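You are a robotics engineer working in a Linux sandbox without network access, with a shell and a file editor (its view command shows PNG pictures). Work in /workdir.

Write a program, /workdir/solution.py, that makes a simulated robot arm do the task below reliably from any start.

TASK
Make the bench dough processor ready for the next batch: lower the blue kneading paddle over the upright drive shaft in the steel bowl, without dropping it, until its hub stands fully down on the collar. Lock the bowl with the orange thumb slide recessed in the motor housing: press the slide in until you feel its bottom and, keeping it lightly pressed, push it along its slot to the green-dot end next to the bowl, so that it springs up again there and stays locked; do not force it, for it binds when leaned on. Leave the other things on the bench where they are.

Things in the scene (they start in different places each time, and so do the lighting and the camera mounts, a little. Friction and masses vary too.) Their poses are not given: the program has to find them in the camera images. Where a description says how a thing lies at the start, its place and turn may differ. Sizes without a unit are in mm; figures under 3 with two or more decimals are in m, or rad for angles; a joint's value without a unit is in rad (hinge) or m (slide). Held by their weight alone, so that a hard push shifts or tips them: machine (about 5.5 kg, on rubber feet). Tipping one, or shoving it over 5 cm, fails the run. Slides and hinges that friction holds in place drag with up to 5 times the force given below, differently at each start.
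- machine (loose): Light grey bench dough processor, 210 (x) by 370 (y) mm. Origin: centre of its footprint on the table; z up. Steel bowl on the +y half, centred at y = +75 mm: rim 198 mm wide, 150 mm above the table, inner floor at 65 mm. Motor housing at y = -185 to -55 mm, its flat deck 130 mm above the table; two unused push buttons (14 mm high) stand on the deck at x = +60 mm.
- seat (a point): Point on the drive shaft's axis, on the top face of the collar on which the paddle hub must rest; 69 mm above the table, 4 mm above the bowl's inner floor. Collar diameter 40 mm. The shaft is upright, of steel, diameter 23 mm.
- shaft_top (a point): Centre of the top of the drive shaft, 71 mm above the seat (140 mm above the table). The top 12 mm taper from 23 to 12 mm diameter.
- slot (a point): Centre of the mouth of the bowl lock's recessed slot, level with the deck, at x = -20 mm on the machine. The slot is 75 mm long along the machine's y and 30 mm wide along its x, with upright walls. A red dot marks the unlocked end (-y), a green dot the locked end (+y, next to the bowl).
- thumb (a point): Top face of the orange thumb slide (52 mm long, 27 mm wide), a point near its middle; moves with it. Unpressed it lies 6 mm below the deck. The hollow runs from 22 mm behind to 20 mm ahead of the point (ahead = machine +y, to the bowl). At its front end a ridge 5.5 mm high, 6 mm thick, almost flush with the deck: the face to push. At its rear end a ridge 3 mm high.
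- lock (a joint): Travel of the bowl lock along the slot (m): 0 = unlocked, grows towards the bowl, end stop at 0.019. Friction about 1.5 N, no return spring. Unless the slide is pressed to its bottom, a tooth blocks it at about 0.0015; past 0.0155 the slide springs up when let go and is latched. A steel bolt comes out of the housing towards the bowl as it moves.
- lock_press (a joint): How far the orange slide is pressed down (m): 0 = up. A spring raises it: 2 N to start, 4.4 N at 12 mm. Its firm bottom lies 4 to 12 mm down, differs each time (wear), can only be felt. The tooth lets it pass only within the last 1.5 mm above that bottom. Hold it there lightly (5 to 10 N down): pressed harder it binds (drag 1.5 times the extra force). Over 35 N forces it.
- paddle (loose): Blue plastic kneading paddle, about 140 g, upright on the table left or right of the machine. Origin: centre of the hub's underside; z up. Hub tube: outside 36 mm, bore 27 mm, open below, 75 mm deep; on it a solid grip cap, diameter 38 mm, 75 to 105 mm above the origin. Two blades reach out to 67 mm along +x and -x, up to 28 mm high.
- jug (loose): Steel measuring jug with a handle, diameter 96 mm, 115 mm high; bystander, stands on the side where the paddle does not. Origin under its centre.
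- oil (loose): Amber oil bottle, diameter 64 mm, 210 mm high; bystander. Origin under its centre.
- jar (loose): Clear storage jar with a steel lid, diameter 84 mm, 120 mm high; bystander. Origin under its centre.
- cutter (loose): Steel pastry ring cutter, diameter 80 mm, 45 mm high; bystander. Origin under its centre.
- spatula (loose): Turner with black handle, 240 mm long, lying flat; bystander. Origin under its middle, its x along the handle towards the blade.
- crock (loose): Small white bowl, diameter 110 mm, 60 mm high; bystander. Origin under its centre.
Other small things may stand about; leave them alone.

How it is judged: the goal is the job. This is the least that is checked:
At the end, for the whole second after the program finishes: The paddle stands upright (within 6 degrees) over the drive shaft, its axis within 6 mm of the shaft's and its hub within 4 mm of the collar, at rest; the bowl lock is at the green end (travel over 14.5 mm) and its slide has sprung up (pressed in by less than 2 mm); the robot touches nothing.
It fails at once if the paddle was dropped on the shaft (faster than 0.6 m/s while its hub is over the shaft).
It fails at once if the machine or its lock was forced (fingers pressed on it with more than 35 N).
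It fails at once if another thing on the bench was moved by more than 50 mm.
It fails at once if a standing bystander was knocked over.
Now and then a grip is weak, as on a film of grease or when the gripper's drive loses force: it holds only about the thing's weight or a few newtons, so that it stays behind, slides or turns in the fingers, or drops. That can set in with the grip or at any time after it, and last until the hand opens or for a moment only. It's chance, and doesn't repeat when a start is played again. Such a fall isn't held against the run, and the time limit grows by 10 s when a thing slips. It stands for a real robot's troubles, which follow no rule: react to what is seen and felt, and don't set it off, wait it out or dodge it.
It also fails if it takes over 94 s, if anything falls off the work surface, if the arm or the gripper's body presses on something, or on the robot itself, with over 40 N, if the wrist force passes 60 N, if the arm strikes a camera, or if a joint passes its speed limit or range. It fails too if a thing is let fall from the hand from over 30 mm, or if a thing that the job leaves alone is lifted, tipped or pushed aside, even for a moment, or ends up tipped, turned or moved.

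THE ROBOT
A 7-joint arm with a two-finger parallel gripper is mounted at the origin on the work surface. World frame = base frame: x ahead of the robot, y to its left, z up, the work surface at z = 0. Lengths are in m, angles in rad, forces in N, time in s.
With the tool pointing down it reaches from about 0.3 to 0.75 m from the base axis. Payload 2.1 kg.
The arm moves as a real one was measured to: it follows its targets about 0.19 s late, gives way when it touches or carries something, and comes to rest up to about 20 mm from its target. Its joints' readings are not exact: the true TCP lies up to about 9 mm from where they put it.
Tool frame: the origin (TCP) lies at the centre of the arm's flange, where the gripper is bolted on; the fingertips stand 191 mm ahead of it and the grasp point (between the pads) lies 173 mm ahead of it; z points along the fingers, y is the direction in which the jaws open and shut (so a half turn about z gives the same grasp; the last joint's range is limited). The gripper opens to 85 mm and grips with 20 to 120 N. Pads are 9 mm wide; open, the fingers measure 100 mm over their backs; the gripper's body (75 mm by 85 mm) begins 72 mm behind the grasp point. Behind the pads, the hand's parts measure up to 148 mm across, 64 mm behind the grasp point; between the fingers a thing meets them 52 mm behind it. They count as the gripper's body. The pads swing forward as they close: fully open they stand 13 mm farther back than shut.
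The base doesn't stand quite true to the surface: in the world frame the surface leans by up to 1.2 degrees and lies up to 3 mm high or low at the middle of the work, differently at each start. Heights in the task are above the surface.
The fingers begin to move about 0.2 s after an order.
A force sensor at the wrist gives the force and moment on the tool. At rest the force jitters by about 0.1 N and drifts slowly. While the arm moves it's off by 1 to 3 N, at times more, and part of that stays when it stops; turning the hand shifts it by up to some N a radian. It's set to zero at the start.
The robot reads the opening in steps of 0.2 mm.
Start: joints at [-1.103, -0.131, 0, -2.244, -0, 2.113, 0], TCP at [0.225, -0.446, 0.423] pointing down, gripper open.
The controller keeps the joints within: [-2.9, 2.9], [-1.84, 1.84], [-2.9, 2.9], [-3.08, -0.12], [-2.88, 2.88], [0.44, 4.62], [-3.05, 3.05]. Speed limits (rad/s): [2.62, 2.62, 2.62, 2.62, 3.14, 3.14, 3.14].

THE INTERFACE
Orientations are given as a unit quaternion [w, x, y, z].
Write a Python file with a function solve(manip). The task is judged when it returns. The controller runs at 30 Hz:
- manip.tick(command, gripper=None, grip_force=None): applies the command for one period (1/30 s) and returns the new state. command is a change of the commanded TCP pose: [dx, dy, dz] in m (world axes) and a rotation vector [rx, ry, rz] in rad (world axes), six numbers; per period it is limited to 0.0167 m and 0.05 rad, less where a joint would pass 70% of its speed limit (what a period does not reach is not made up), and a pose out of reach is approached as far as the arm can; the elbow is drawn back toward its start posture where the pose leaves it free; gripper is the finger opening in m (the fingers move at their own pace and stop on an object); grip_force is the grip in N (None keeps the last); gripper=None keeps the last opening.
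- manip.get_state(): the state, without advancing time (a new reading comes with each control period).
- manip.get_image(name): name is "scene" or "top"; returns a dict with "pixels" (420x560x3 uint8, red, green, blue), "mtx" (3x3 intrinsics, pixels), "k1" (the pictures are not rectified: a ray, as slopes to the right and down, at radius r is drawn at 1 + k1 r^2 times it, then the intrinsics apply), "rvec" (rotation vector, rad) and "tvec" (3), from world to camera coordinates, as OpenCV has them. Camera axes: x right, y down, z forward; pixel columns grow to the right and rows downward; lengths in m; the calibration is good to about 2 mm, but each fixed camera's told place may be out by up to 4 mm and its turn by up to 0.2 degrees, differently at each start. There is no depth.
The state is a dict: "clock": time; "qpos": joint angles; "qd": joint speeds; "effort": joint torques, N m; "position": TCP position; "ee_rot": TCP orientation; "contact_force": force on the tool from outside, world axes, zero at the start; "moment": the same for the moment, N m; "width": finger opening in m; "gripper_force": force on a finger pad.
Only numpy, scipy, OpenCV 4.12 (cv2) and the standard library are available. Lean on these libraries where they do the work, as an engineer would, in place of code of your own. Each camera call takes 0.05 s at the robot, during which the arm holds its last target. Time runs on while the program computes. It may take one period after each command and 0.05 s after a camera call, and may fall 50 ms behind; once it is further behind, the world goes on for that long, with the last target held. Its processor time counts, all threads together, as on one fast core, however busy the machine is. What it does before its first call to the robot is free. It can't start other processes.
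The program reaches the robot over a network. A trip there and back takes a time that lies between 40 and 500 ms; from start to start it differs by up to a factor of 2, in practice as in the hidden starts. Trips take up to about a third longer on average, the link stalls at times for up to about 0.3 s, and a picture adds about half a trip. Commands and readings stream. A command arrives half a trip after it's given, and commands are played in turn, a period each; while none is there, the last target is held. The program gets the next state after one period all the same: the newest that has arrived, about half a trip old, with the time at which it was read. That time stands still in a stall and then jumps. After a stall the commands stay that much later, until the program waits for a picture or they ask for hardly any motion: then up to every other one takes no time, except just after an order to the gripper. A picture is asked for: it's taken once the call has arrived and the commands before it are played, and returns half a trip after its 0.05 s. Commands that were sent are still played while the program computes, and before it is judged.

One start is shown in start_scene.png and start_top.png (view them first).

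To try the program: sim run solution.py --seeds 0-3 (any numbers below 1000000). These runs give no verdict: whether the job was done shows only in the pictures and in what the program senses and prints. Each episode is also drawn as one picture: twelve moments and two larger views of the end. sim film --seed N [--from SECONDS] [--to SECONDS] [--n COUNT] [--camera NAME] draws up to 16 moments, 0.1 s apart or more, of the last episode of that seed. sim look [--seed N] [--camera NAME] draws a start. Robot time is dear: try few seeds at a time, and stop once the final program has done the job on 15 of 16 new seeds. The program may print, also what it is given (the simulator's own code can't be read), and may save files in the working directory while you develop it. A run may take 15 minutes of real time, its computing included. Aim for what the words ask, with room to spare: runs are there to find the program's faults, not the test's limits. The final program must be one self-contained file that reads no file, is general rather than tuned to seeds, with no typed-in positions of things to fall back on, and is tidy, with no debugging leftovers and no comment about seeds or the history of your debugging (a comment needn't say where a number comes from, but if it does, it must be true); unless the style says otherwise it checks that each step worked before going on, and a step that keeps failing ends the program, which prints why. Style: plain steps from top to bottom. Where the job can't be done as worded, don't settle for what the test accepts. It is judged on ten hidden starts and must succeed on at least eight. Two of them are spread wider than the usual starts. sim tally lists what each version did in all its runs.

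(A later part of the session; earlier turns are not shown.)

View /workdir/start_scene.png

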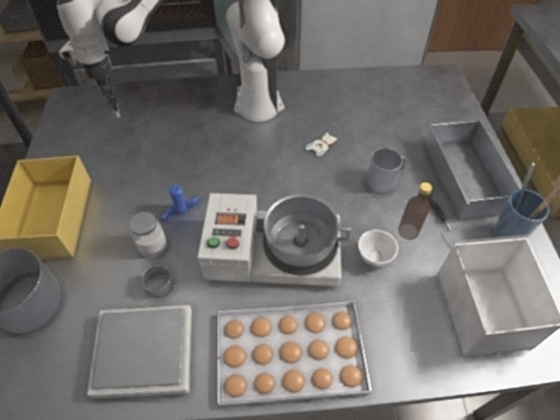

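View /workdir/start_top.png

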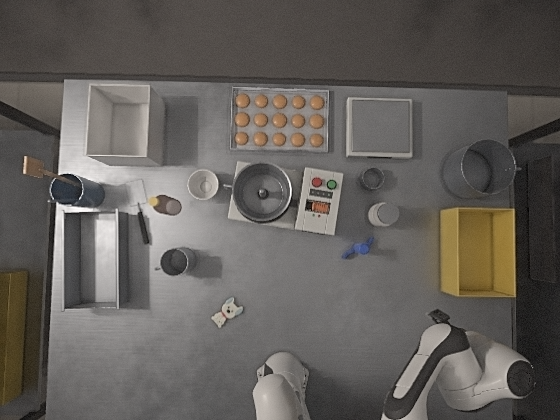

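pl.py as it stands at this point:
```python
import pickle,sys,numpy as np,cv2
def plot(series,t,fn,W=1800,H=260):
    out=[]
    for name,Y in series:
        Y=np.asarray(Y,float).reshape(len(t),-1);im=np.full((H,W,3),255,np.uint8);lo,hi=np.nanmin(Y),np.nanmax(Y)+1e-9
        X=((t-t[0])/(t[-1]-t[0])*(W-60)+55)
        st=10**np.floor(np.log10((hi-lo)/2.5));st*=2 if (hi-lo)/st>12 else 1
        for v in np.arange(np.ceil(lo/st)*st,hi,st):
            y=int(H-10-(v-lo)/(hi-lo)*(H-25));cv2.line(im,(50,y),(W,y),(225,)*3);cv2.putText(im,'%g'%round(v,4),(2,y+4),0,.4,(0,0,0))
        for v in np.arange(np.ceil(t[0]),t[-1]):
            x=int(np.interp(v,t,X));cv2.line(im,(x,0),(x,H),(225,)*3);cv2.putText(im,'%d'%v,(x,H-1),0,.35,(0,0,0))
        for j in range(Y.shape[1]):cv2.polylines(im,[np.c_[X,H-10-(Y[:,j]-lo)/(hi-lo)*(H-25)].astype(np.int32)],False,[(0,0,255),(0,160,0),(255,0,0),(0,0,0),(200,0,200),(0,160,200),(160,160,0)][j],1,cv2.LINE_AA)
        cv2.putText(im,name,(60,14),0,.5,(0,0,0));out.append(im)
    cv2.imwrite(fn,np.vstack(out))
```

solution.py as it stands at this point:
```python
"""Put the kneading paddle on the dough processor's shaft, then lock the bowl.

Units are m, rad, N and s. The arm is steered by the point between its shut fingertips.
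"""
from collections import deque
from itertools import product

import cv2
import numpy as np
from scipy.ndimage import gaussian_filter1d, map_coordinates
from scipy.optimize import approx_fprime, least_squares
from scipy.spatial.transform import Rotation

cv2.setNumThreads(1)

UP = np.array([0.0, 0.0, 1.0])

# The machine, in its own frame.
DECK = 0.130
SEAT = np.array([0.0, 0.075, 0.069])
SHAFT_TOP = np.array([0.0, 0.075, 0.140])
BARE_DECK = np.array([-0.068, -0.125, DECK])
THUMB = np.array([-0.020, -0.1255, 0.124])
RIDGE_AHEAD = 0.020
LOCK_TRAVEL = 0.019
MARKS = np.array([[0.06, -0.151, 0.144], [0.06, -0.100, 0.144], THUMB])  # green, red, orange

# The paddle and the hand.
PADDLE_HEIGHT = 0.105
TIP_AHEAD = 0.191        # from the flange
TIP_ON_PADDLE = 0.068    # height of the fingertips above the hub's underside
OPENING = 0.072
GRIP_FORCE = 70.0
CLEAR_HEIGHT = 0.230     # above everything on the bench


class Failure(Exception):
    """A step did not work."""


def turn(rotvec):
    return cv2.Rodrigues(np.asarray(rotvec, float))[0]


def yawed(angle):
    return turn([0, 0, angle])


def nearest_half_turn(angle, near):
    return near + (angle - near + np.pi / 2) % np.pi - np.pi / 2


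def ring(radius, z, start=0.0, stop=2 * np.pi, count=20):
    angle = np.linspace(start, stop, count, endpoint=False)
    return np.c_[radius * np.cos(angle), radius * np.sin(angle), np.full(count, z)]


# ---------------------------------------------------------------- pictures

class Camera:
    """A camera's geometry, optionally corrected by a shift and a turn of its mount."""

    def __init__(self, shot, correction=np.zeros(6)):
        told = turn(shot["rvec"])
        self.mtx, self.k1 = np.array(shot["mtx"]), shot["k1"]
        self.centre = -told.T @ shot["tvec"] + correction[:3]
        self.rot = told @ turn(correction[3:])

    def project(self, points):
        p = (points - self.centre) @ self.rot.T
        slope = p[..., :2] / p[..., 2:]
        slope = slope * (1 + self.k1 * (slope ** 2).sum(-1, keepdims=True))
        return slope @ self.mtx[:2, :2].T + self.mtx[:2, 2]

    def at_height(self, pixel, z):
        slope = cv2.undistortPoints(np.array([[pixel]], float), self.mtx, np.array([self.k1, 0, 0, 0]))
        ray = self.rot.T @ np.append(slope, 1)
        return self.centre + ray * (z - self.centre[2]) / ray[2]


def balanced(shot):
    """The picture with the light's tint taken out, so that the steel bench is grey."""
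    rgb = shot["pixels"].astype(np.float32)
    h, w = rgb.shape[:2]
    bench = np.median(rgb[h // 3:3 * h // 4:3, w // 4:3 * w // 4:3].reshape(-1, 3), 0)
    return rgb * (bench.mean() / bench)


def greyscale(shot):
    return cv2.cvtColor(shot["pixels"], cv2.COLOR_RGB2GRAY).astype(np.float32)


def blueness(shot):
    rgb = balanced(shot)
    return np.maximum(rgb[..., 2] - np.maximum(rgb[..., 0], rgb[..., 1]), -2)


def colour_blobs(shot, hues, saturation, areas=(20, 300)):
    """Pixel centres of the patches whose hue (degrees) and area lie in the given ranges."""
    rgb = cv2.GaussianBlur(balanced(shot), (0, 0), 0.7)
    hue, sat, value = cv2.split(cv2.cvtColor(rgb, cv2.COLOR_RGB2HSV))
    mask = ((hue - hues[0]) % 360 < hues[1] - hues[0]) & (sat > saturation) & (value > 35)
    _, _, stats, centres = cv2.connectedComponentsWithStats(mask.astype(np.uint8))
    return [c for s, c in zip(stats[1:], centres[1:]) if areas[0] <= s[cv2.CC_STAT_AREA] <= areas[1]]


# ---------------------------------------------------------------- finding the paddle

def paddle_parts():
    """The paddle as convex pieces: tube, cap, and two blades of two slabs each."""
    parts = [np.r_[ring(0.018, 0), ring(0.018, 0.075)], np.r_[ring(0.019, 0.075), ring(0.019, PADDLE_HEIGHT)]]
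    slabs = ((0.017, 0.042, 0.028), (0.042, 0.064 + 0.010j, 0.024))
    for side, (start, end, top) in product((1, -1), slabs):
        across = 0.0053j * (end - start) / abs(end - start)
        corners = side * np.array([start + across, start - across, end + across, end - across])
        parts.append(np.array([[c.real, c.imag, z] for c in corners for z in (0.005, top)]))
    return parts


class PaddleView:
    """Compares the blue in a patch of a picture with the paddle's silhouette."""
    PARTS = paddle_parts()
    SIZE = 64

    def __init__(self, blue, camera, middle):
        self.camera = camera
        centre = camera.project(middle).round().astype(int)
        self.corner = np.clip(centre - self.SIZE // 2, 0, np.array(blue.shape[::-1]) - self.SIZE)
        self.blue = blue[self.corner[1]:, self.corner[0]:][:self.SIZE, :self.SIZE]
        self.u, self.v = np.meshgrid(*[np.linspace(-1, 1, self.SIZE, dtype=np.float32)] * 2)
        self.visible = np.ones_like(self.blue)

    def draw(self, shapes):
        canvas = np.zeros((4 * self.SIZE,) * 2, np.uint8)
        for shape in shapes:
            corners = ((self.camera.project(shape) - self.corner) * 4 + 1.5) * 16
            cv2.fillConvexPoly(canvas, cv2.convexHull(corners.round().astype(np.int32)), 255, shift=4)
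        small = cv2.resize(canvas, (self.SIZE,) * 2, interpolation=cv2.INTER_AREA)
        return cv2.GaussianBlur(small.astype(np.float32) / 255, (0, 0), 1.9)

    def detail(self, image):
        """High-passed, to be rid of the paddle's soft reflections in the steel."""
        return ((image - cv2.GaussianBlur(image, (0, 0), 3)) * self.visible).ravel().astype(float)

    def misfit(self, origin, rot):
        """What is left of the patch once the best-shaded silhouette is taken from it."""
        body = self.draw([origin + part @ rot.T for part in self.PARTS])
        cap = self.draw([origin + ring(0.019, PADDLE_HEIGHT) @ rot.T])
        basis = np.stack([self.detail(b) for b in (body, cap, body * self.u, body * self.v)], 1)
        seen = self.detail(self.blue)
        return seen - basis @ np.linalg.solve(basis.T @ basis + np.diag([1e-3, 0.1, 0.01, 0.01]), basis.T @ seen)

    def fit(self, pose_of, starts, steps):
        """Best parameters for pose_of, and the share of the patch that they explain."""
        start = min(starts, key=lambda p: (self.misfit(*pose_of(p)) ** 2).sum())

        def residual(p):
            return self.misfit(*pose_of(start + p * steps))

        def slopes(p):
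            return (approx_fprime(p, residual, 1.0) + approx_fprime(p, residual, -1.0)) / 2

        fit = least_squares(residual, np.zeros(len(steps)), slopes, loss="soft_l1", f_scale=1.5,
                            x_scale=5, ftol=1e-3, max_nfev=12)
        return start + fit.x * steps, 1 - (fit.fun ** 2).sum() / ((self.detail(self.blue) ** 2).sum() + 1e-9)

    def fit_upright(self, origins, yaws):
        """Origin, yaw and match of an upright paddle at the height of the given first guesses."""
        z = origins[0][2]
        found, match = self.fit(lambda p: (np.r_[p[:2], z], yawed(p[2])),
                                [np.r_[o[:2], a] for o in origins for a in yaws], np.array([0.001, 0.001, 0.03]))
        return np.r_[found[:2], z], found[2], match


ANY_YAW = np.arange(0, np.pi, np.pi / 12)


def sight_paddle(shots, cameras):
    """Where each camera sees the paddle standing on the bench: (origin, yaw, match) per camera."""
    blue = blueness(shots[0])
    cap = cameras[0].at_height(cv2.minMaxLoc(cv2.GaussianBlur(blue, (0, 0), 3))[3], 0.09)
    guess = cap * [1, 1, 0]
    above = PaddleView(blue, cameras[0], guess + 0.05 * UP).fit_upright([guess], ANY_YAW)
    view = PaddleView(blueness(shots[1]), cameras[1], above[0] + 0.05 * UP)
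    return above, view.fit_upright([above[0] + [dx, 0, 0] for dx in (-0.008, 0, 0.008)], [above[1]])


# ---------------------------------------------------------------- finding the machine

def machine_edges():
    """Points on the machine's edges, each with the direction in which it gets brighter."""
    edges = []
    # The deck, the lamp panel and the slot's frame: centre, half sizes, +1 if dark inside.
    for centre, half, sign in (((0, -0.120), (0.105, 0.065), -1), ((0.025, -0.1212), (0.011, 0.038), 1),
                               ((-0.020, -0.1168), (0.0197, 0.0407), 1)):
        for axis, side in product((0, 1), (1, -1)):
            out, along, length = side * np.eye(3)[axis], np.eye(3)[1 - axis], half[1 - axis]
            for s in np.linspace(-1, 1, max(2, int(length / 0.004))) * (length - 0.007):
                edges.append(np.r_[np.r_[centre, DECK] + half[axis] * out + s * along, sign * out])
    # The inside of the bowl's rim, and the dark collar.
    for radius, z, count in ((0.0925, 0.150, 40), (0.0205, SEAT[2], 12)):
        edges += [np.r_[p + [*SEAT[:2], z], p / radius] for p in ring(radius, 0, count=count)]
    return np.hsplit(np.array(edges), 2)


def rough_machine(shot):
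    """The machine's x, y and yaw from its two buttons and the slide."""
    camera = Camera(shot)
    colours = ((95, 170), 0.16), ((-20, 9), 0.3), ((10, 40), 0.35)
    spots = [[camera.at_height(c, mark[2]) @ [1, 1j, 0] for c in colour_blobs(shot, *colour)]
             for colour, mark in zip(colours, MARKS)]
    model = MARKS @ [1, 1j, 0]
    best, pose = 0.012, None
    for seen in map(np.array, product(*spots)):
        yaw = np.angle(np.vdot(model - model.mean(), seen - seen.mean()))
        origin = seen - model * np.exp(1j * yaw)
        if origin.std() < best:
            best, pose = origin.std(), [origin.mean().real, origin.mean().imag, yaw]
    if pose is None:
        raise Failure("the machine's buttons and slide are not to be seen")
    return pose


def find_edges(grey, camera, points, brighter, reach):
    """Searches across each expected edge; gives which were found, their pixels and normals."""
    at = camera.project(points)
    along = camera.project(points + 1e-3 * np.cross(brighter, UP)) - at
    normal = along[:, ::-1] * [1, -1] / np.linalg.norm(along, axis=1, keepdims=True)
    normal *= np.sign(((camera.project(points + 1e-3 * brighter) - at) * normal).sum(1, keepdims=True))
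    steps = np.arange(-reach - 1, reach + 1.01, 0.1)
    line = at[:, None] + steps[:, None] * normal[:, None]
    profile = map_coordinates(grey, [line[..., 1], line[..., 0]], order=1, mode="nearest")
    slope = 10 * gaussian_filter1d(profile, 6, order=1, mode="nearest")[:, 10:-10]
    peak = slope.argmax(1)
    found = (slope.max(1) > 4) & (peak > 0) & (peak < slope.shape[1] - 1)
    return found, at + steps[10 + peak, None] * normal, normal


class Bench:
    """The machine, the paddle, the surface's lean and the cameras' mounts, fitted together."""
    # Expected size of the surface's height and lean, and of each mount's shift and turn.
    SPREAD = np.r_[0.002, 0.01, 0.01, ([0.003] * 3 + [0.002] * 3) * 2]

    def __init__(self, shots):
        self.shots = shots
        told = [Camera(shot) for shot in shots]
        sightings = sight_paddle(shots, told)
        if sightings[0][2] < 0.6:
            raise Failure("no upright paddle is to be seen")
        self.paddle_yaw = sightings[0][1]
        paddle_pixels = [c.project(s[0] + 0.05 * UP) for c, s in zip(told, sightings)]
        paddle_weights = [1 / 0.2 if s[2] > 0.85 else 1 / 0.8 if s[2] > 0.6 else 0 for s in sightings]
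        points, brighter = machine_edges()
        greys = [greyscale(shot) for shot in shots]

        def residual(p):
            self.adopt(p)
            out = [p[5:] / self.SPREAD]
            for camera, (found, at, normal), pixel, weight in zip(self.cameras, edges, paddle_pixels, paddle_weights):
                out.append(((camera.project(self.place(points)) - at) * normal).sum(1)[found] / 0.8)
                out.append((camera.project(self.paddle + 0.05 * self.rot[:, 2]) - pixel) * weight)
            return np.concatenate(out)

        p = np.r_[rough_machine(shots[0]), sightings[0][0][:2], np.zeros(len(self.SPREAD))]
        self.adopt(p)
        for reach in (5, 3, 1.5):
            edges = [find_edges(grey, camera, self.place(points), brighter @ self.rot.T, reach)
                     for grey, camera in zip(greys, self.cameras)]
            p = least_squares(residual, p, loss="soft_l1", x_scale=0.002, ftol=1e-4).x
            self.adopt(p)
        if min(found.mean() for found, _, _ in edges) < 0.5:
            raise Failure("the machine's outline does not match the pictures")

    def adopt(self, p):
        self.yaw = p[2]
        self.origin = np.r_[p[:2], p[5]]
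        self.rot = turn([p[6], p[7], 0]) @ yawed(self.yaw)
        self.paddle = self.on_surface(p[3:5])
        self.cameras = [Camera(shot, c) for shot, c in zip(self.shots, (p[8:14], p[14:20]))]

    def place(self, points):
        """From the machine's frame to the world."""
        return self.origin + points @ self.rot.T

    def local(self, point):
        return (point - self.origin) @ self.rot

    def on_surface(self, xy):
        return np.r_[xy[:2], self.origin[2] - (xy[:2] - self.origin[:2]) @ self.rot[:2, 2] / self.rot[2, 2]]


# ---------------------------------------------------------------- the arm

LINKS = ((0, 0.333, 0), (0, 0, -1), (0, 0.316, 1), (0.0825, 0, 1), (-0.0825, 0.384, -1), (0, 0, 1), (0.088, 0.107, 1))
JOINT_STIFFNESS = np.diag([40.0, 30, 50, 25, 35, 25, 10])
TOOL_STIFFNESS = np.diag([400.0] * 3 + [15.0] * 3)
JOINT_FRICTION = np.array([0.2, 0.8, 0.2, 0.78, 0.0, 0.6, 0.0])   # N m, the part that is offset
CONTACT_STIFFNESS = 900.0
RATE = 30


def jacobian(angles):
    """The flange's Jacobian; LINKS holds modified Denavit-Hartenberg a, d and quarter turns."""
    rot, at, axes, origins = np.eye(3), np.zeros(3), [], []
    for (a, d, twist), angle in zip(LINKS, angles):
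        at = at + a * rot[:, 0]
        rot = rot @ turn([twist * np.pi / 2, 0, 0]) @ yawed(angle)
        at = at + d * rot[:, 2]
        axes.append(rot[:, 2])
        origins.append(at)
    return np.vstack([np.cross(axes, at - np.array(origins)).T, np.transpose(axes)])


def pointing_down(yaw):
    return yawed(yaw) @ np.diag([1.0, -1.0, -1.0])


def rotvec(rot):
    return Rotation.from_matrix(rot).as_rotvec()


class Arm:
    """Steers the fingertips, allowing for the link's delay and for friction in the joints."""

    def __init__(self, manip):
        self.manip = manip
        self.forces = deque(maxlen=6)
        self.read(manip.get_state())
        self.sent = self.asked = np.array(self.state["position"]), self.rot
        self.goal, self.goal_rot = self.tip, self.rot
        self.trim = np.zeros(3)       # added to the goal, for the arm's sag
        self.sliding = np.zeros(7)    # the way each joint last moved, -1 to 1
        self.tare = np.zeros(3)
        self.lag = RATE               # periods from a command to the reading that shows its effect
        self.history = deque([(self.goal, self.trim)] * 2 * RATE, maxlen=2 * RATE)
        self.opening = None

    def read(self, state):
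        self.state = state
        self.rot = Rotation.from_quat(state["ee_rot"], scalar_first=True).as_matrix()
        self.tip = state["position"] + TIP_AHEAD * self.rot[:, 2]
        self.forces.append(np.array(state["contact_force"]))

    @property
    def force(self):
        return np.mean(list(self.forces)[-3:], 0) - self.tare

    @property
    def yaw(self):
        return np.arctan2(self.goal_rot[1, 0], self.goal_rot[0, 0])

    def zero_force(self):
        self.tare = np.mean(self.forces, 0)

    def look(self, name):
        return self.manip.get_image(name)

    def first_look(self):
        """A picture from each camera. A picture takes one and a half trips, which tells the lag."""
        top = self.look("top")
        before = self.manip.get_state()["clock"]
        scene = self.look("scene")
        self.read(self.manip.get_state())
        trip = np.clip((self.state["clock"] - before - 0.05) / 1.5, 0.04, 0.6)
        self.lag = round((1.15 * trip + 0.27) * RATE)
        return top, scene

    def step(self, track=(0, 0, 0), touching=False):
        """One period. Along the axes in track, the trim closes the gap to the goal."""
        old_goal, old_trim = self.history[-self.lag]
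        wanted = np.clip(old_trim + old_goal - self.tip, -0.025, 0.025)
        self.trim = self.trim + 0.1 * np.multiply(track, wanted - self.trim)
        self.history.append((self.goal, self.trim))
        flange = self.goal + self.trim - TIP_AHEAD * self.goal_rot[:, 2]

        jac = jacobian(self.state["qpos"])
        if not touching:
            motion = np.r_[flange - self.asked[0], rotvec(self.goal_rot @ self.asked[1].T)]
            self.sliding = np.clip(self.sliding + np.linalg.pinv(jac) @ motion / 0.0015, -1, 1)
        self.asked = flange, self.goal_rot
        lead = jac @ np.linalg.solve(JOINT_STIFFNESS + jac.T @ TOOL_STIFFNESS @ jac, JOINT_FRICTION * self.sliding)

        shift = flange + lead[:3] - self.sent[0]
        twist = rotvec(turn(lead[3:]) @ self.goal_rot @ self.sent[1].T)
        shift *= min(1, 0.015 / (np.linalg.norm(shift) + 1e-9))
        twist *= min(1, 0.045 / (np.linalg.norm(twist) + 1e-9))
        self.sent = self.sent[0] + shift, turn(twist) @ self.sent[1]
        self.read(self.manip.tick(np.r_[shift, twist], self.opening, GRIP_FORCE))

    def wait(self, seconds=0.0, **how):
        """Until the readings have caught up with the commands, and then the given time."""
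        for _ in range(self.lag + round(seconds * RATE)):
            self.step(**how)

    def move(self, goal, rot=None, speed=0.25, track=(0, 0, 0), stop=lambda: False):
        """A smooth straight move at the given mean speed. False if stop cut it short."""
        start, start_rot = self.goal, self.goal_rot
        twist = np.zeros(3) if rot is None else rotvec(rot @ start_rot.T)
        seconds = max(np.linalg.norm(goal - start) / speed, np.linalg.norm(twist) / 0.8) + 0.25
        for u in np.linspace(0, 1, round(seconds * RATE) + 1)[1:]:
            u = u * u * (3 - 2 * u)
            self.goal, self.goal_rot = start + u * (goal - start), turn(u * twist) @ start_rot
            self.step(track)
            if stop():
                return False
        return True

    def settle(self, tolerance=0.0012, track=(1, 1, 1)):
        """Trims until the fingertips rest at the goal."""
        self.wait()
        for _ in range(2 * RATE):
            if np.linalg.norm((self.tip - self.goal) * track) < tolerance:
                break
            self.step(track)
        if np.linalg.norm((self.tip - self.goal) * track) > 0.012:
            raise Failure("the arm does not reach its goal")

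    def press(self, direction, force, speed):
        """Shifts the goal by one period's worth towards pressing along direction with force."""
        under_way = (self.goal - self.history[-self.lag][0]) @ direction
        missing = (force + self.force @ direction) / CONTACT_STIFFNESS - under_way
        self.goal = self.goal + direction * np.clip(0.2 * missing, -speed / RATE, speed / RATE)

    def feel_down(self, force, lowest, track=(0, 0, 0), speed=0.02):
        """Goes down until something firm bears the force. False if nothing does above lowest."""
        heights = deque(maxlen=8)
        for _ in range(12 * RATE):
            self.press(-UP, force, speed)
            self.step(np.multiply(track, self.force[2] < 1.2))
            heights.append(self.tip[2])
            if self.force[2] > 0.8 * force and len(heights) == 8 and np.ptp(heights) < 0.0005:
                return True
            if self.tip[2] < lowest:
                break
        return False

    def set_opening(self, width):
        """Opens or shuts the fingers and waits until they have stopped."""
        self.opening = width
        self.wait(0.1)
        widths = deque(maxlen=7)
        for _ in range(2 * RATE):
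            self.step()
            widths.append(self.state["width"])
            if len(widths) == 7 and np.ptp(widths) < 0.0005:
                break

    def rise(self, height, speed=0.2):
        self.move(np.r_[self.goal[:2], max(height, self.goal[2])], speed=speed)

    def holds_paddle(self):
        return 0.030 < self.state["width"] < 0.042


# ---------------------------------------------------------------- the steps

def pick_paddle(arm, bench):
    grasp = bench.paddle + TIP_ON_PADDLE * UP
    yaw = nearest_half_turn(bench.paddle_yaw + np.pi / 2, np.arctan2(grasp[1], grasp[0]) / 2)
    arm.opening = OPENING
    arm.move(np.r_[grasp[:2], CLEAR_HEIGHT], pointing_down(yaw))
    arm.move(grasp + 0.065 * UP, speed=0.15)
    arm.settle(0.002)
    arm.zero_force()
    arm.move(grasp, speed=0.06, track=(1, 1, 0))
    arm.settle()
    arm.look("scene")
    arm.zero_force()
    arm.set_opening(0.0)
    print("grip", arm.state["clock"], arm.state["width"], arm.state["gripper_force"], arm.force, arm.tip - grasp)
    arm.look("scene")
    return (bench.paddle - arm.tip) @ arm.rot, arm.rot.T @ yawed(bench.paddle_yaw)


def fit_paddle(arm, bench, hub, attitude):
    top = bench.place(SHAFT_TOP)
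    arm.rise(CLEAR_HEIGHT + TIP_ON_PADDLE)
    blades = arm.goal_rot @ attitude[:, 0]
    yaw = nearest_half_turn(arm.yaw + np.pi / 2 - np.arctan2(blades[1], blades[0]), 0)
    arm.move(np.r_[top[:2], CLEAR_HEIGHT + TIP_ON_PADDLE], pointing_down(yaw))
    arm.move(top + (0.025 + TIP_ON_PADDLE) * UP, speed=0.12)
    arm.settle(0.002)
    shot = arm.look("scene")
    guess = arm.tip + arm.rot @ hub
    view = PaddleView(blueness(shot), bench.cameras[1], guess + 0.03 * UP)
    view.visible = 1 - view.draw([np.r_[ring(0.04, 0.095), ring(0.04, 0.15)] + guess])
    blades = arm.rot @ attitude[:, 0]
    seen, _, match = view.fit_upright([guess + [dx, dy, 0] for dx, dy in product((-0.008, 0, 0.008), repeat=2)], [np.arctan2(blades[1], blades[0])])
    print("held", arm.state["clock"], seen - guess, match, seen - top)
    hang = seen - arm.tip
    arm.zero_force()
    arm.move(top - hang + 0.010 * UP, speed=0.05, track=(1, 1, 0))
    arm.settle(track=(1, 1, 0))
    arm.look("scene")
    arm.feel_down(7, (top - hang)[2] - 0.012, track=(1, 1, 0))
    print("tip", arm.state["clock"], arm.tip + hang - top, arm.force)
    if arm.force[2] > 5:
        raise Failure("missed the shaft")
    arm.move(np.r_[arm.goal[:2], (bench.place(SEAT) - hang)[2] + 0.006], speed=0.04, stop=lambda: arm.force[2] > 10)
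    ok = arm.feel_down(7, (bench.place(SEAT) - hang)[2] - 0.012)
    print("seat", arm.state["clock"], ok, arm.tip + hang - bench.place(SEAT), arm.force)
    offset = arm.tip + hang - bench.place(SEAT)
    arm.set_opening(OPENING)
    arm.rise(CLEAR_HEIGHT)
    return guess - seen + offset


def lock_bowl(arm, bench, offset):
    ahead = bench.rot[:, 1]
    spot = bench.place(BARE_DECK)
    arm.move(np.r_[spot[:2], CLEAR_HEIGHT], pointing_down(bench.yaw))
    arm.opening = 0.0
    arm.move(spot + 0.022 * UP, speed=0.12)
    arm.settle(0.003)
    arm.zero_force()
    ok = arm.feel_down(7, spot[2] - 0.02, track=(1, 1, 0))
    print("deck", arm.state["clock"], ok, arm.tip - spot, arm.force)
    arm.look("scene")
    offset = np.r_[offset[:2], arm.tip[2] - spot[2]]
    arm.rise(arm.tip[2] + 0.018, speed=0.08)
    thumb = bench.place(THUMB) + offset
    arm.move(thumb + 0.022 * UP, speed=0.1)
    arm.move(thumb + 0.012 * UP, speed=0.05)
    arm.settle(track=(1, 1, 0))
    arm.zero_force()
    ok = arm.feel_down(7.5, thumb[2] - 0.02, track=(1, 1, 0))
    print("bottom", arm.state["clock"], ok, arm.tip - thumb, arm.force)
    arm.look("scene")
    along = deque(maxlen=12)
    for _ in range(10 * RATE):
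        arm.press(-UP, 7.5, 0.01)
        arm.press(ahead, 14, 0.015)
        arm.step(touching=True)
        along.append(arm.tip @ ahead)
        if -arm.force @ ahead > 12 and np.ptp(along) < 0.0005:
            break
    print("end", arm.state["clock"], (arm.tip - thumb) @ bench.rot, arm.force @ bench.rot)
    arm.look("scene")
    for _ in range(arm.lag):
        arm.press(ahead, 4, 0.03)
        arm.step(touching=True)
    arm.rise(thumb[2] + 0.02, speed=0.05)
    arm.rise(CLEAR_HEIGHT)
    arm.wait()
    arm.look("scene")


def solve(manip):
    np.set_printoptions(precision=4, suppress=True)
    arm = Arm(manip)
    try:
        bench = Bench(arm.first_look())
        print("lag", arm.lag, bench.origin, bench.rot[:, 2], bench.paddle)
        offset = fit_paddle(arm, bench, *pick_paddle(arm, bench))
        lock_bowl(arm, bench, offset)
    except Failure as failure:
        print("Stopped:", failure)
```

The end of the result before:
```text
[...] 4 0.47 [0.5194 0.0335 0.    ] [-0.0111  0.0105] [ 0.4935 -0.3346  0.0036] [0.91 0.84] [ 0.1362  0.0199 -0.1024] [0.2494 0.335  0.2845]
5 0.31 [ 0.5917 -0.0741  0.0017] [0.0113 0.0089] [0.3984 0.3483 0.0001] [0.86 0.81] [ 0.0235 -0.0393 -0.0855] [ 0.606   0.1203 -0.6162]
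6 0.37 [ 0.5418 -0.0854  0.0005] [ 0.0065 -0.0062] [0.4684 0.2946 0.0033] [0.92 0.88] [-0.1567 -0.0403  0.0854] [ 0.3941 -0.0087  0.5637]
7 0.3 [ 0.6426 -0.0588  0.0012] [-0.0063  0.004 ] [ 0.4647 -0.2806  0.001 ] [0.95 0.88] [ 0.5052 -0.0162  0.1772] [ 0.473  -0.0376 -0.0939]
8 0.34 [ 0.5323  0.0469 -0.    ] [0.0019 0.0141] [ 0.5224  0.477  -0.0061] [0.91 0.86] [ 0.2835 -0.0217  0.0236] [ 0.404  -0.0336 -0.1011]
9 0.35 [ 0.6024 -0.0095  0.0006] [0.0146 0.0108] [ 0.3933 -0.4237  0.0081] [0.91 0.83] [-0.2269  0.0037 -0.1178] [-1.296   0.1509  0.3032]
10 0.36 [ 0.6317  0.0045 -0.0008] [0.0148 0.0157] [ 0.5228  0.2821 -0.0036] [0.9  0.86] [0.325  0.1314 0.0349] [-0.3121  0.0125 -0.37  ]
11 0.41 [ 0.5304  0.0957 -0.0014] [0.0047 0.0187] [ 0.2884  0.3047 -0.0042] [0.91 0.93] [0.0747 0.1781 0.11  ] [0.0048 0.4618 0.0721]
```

```bash
cd /workdir; cat > go.sh <<'E'
cat solution.py wrap.txt > dev.py; sim run dev.py --seeds $1
E
cat > show.py <<'E'
from pl import *
from solution import *
n=sys.argv[1];L,I=pickle.load(open('data/r%s.pkl'%n,'rb'))
t0,t1=(float(sys.argv[2]),float(sys.argv[3])) if len(sys.argv)>2 else (0,200)
L=[l for l in L if t0<=l['clock']<=t1];g=lambda k:np.array([l[k] for l in L]);t=g('clock')
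R=Rotation.from_quat(g('ee_rot'),scalar_first=True).as_matrix();tip=g('position')+.191*R[:,:,2];lag=L[0]['lag']
go=g('goal')[np.maximum(np.arange(len(L))-lag,0)]
plot([('tip',(tip-tip.mean(0)*[1,1,0])*1e3),('err',np.clip((tip-go)*1e3,-10,10)),('trim',g('trim')*1e3),('tilt',np.degrees(R[:,:2,2])),('F',g('contact_force')-g('tare')),('grip',np.c_[g('width')*1e3,g('gripper_force')])],t,'v.png')
b=Bench([I[0][2],I[1][2]]);out=[]
for nme,k,im in I[2:]:
    A=pickle.load(open('data/r%s.pkl'%n,'rb'))[0][k-1];r=Rotation.from_quat(A['ee_rot'],scalar_first=True).as_matrix();p=A['position']+.191*r[:,2]
    if p[2]>.2 and A['width']<.01:p=b.place(THUMB)
    c=b.cameras[nme=='scene'].project(p);x=cv2.resize(cv2.getRectSubPix(im['pixels'],(90,90),tuple(c)),None,fx=5,fy=5,interpolation=cv2.INTER_CUBIC);cv2.circle(x,(225,225),2,(255,0,0),-1);out.append(x)
out+=[out[0]*0]*(-len(out)%4);cv2.imwrite('w.png',np.vstack([np.hstack(out[i:i+4]) for i in range(0,len(out),4)])[...,::-1])
E
sh go.sh 0; python3 show.py 0
```

View /workdir/v.png

View /workdir/w.png

```text
seed 0: ran (63.98 s, 0.57 s of it while the program computed)
  peaks (forces smoothed over 0.04 s; joint_speed as a share of its limit): {'wrist_N': 15.41, 'joint_speed': 0.24}
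  printed:
    lag 23 [0.5634 0.0702 0.0023] [0.0018 0.0011 1.    ] [ 0.4    -0.3236  0.003 ]
    grip 11.4583 0.034730000000000004 68.93536252027843 [-0.3806  0.0847  0.8045] [ 0.0011 -0.0013  0.0006]
    held 19.3083 [0.0074 0.0039 0.    ] 0.861524614133224 [0.0074 0.001  0.0254]
    tip 26.7583 [ 0.0007 -0.0001 -0.0123] [ 0.1854 -0.1639  0.1963]
    seat 30.4583 True [ 0.0014 -0.0001  0.0073] [-0.7582 -0.5896  5.7374]
    deck 40.2833 True [-0.     -0.0002  0.0043] [-2.2351  0.5226  5.6703]
    bottom 48.2917 True [ 0.0005 -0.0002 -0.0073] [-1.6154 -0.1357  6.0116]
    end 57.625 [ 0.0017  0.0357 -0.0095] [ -1.2271 -12.0512   8.1571]
    log 0
seed 0 drawn, picture: /workdir/pics/film_14_0.png
1 run
```

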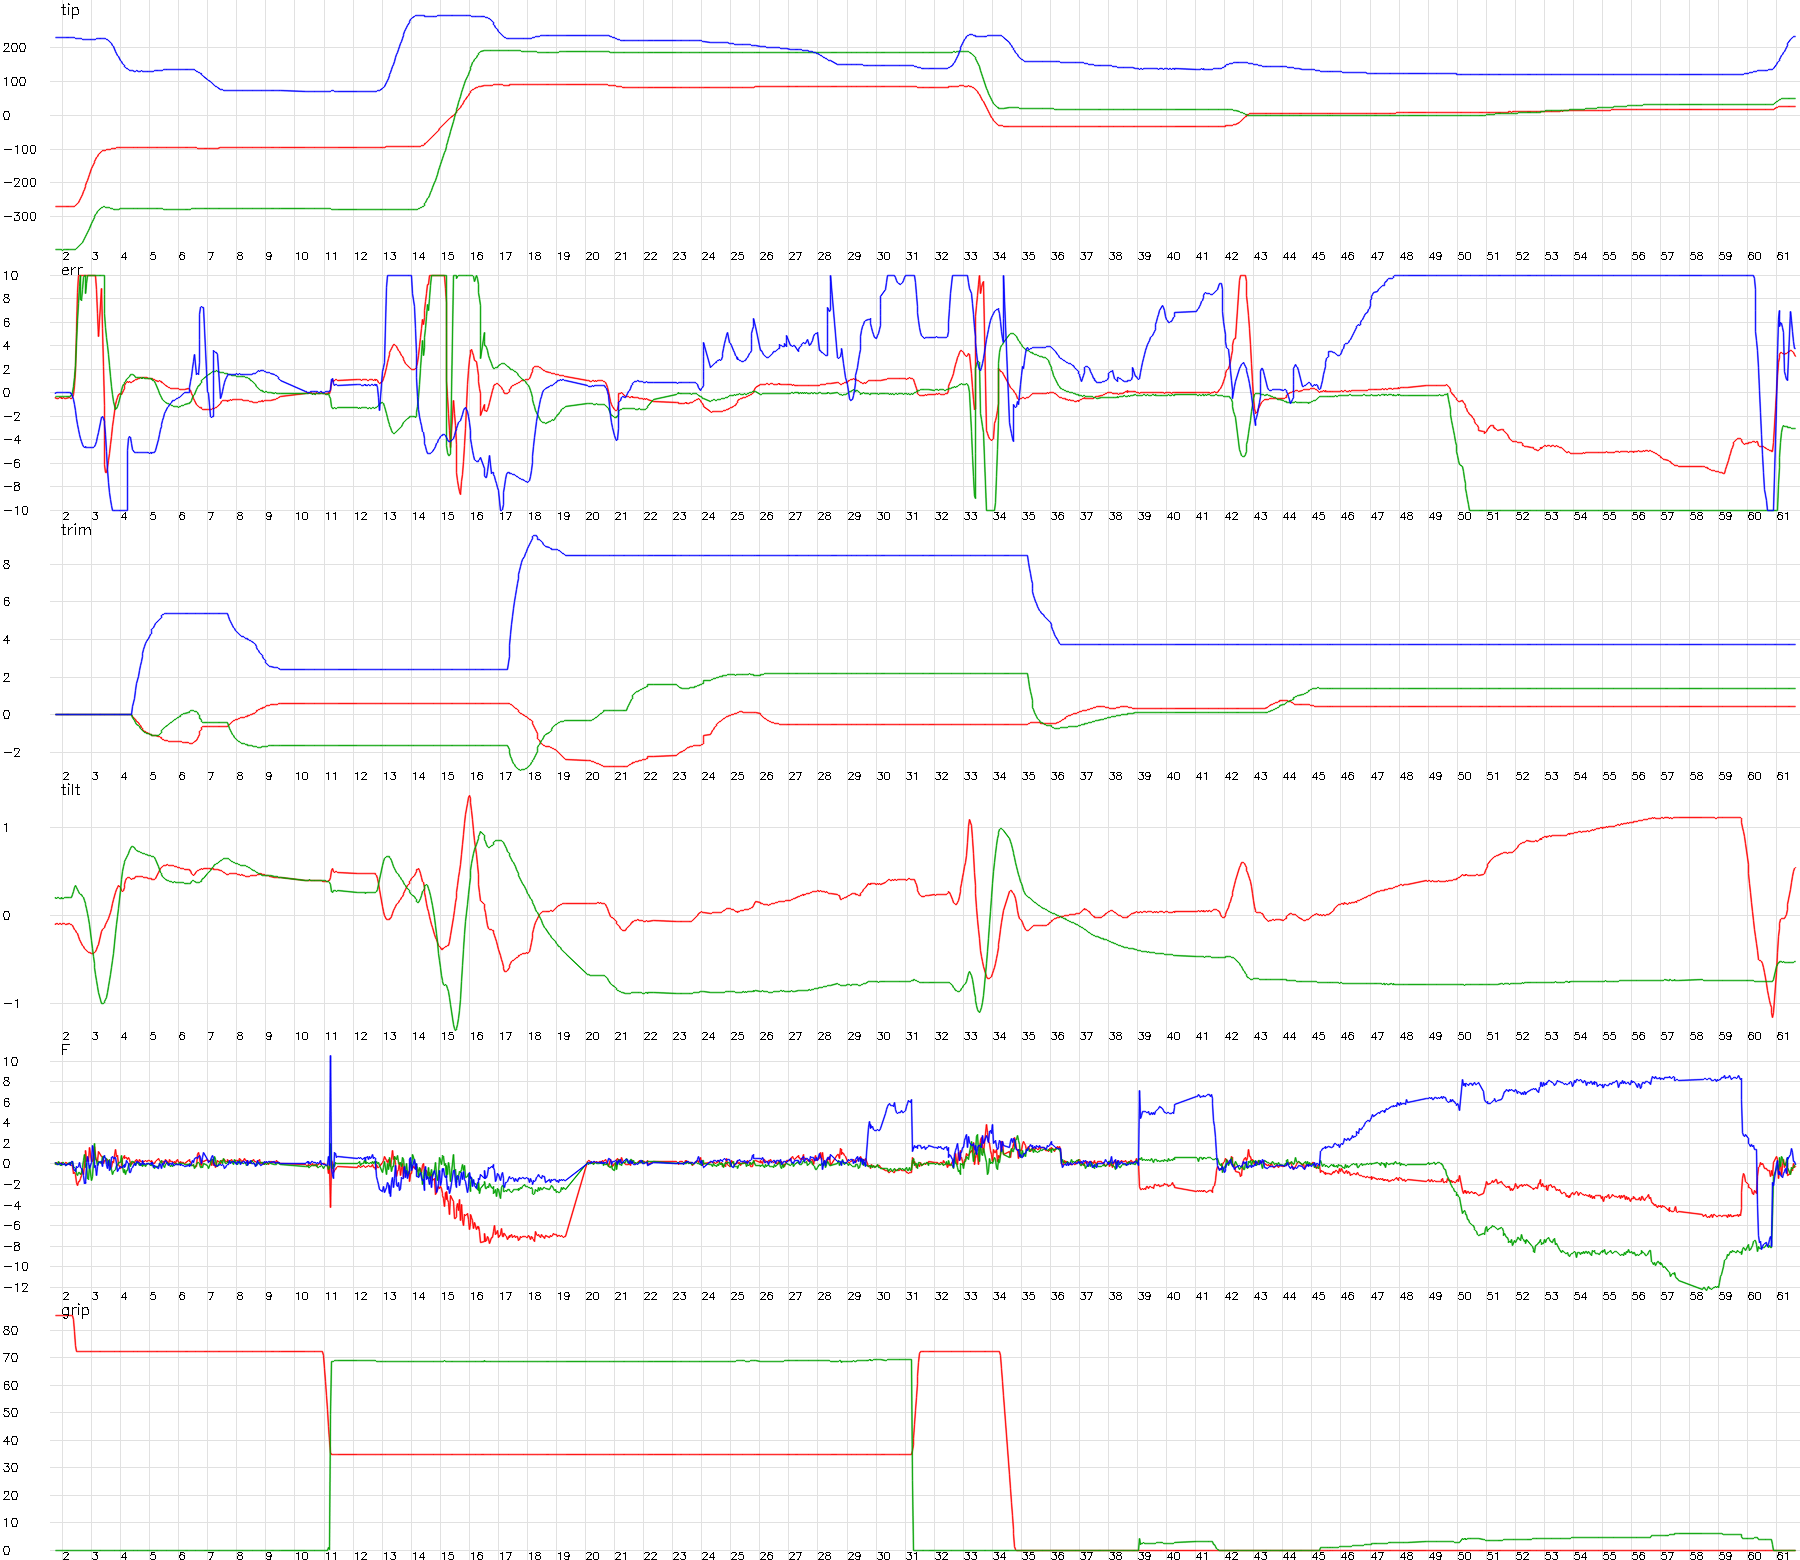

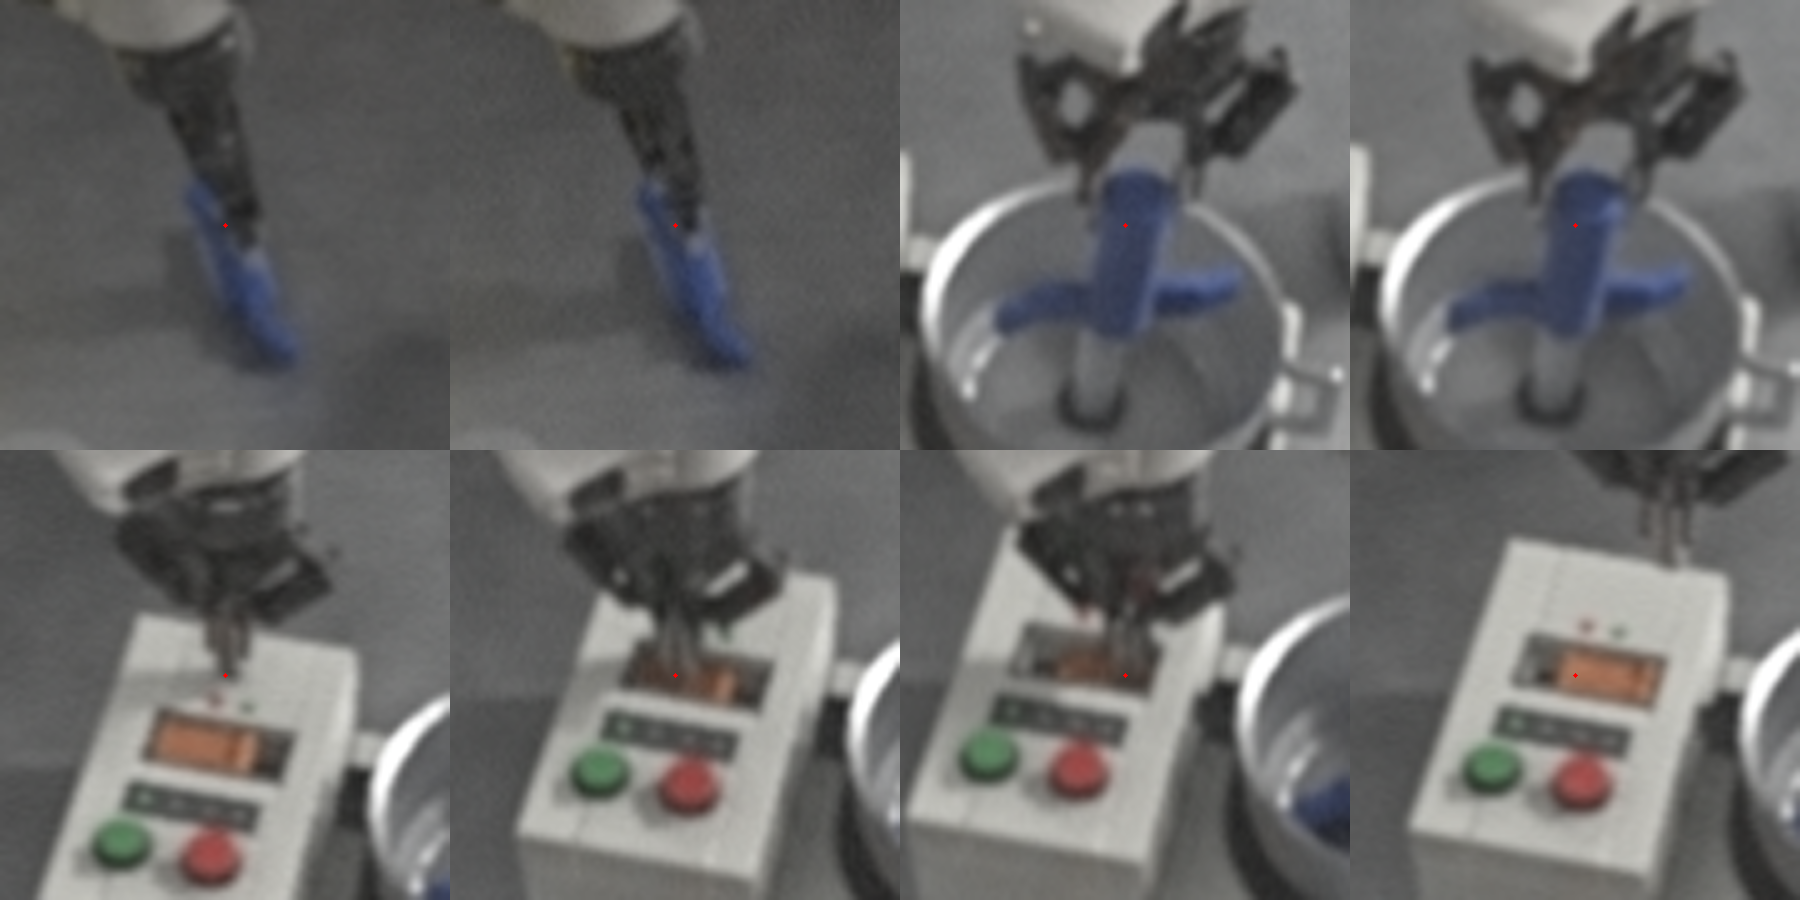

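```bash
cd /workdir; python3 - <<'E'
s=open('solution.py').read()
s=s.replace('''    arm.look("scene")
    arm.zero_force()
    arm.set_opening(0.0)''','''    arm.zero_force()
    arm.set_opening(0.0)''')
s=s.replace('''grasp)
    arm.look("scene")
''','''grasp)
''')
s=s.replace('''    arm.look("scene")
    arm.feel_down(7, (top''','''    arm.feel_down(7, (top''')
s=s.replace('''    arm.look("scene")
    along =''','''    along =''')
s=s.replace('''    arm.look("scene")
    for _ in range(arm.lag):
        arm.press(ahead, 4, 0.03)
        arm.step(touching=True)
''','''    arm.move(np.r_[(arm.tip + 0.002 * ahead)[:2], arm.goal[2]], speed=0.05, touching=True)
''')
s=s.replace("stop=lambda: False):","stop=lambda: False, touching=False):").replace("            self.step(track)\n            if stop","            self.step(track, touching)\n            if stop")
s=s.replace("CONTACT_STIFFNESS = 900.0\n","")
s=s.replace("/ CONTACT_STIFFNESS - under_way","* (direction @ self.give @ direction) - under_way")
s=s.replace('''        lead = jac @ np.linalg.solve(JOINT_STIFFNESS + jac.T @ TOOL_STIFFNESS @ jac, JOINT_FRICTION * self.sliding)
''','''        give = jac @ np.linalg.inv(JOINT_STIFFNESS + jac.T @ TOOL_STIFFNESS @ jac)
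        lead = give @ (JOINT_FRICTION * self.sliding)
        self.give = (give @ jac.T)[:3, :3]
''')
s=s.replace("    thumb = bench.place(THUMB) + offset\n","    thumb = bench.place(THUMB) + offset + 0.004 * ahead\n")
s=s.replace("offset = np.r_[offset[:2], arm","offset = np.r_[offset[:2] / 2, arm")
s=s.replace('''    arm.rise(CLEAR_HEIGHT)
    return guess''','''    arm.rise(CLEAR_HEIGHT)
    print(1e-3/np.diag(arm.give))
    return guess''')
s=s.replace('''    arm.opening = 0.0
''','''    arm.look("scene"); arm.look("top")
    arm.opening = 0.0
''')
open('solution.py','w').write(s)
E
sh go.sh 1,3,5,8
```

```text
seed 1: ran (55.78 s, 0.82 s of it while the program computed)
  peaks (forces smoothed over 0.04 s; joint_speed as a share of its limit): {'wrist_N': 14.68, 'joint_speed': 0.28}
  printed:
    lag 25 [ 0.6385 -0.0373 -0.0012] [0.0188 0.0107 0.9998] [ 0.5248 -0.3542  0.0044]
    grip 11.4917 0.033975000000000005 69.22527110902593 [ 0.0033 -0.0459  0.3574] [ 0.0013 -0.0009  0.001 ]
    held 18.4 [0.0082 0.0071 0.    ] 0.9253791779321475 [0.0076 0.006  0.0251]
    tip 24.1667 [-0.0004  0.     -0.0123] [-0.4278  0.08    0.1823]
    seat 27.5917 True [0.0022 0.001  0.0043] [-1.2366 -0.1964  5.7803]
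    [0.8968 0.4773 0.4963]
    deck 36.875 True [-0.0001  0.0008  0.004 ] [-1.8285  0.4898  5.7148]
    bottom 44.4833 True [ 0.0004 -0.0005 -0.0097] [-2.034   0.4425  6.5836]
    end 49.4583 [ 0.0017  0.0239 -0.0098] [ -1.6526 -12.0683   6.7534]
    log 1
seed 3: ran (55.14 s, 0.45 s of it while the program computed)
  peaks (forces smoothed over 0.04 s; joint_speed as a share of its limit): {'wrist_N': 15.61, 'joint_speed': 0.34}
  printed:
    lag 22 [0.5194 0.0335 0.    ] [-0.0111  0.0105  0.9999] [ 0.4935 -0.3346  0.0036]
    grip 11.375 0.034428 69.13014984485926 [-0.3623  0.0741  0.6151] [ 0.0013 -0.0013  0.0008]
    held 18.5 [0.0041 0.0063 0.    ] 0.8125348797394849 [0.0026 0.0046 0.0261]
    tip 24.9167 [ 0.0001  0.0001 -0.0124] [-0.2784 -0.009   0.011 ]
    seat 27.675 True [0.0005 0.0012 0.0078] [-1.8042 -0.2269  6.0072]
    [0.8011 0.5092 0.5295]
    deck 37.7333 True [-0.0001 -0.0002 -0.0009] [-2.2657  0.2228  5.9939]
    bottom 44.9417 True [ 0.0016 -0.     -0.0108] [-1.9084  0.6825  6.4193]
    end 49.3583 [ 0.0031  0.0288 -0.0106] [ -1.8043 -12.0369   6.9149]
    log 2
seed 5: ran (58.91 s, 0.44 s of it while the program computed)
  peaks (forces smoothed over 0.04 s; joint_speed as a share of its limit): {'wrist_N': 15.21, 'joint_speed': 0.26}
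  printed:
    lag 25 [ 0.5418 -0.0854  0.0005] [ 0.0065 -0.0062  1.    ] [0.4684 0.2946 0.0033]
    grip 13.9333 0.035787 70.14814273385127 [ 0.2524 -0.2024  2.076 ] [0.0013 0.001  0.0007]
    held 19.6667 [0.0012 0.0071 0.    ] 0.8129968234974628 [0.0006 0.0071 0.0229]
    tip 26.3917 [-0.0009 -0.     -0.0123] [-0.4473 -0.0101  0.5616]
    seat 30.1 True [-0.0011  0.0002 -0.0025] [-2.5686  0.2167  5.665 ]
    [0.8342 0.4919 0.5182]
    deck 40.6917 True [-0.0003 -0.0002  0.    ] [-2.1148  1.011   5.7246]
    bottom 48.2833 True [ 0.0011 -0.0005 -0.0071] [-1.4593  0.9434  6.0975]
    end 53.1333 [ 0.0032  0.0271 -0.0071] [ -1.4716 -12.0715   7.0238]
    log 4
seed 8: ran (60.98 s, 0.34 s of it while the program computed)
  peaks (forces smoothed over 0.04 s; joint_speed as a share of its limit): {'wrist_N': 15.33, 'joint_speed': 0.32}
  printed:
    lag 27 [ 0.5323  0.0469 -0.    ] [0.0019 0.0141 0.9999] [ 0.5224  0.477  -0.0061]
    grip 14.45 0.03624 69.89049112206594 [ 0.1144  0.1559 -0.9255] [0.0009 0.0012 0.0005]
    held 21.2083 [-0.0095  0.0012  0.    ] 0.7827368195876605 [-0.0092  0.0045  0.0242]
    tip 27.4083 [-0.0018 -0.0001 -0.0121] [-0.4802  0.085   0.7123]
    seat 31.65 True [-0.0054  0.0017 -0.0052] [-4.4893  0.4222  6.6506]
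    [0.803  0.504  0.5221]
    deck 41.2583 True [-0.0002 -0.0004  0.0032] [-2.2215  0.3502  5.7558]
    bottom 49.4667 True [ 0.001  -0.0003 -0.0067] [-1.6826  0.2825  6.2491]
    end 55.1083 [ 0.0031  0.0267 -0.0065] [ -1.5905 -12.0292   6.9863]
    log 3
seed 1 drawn, picture: /workdir/pics/film_18_1.png
seed 3 drawn, picture: /workdir/pics/film_18_3.png
seed 5 drawn, picture: /workdir/pics/film_18_5.png
seed 8 drawn, picture: /workdir/pics/film_18_8.png
4 run
```

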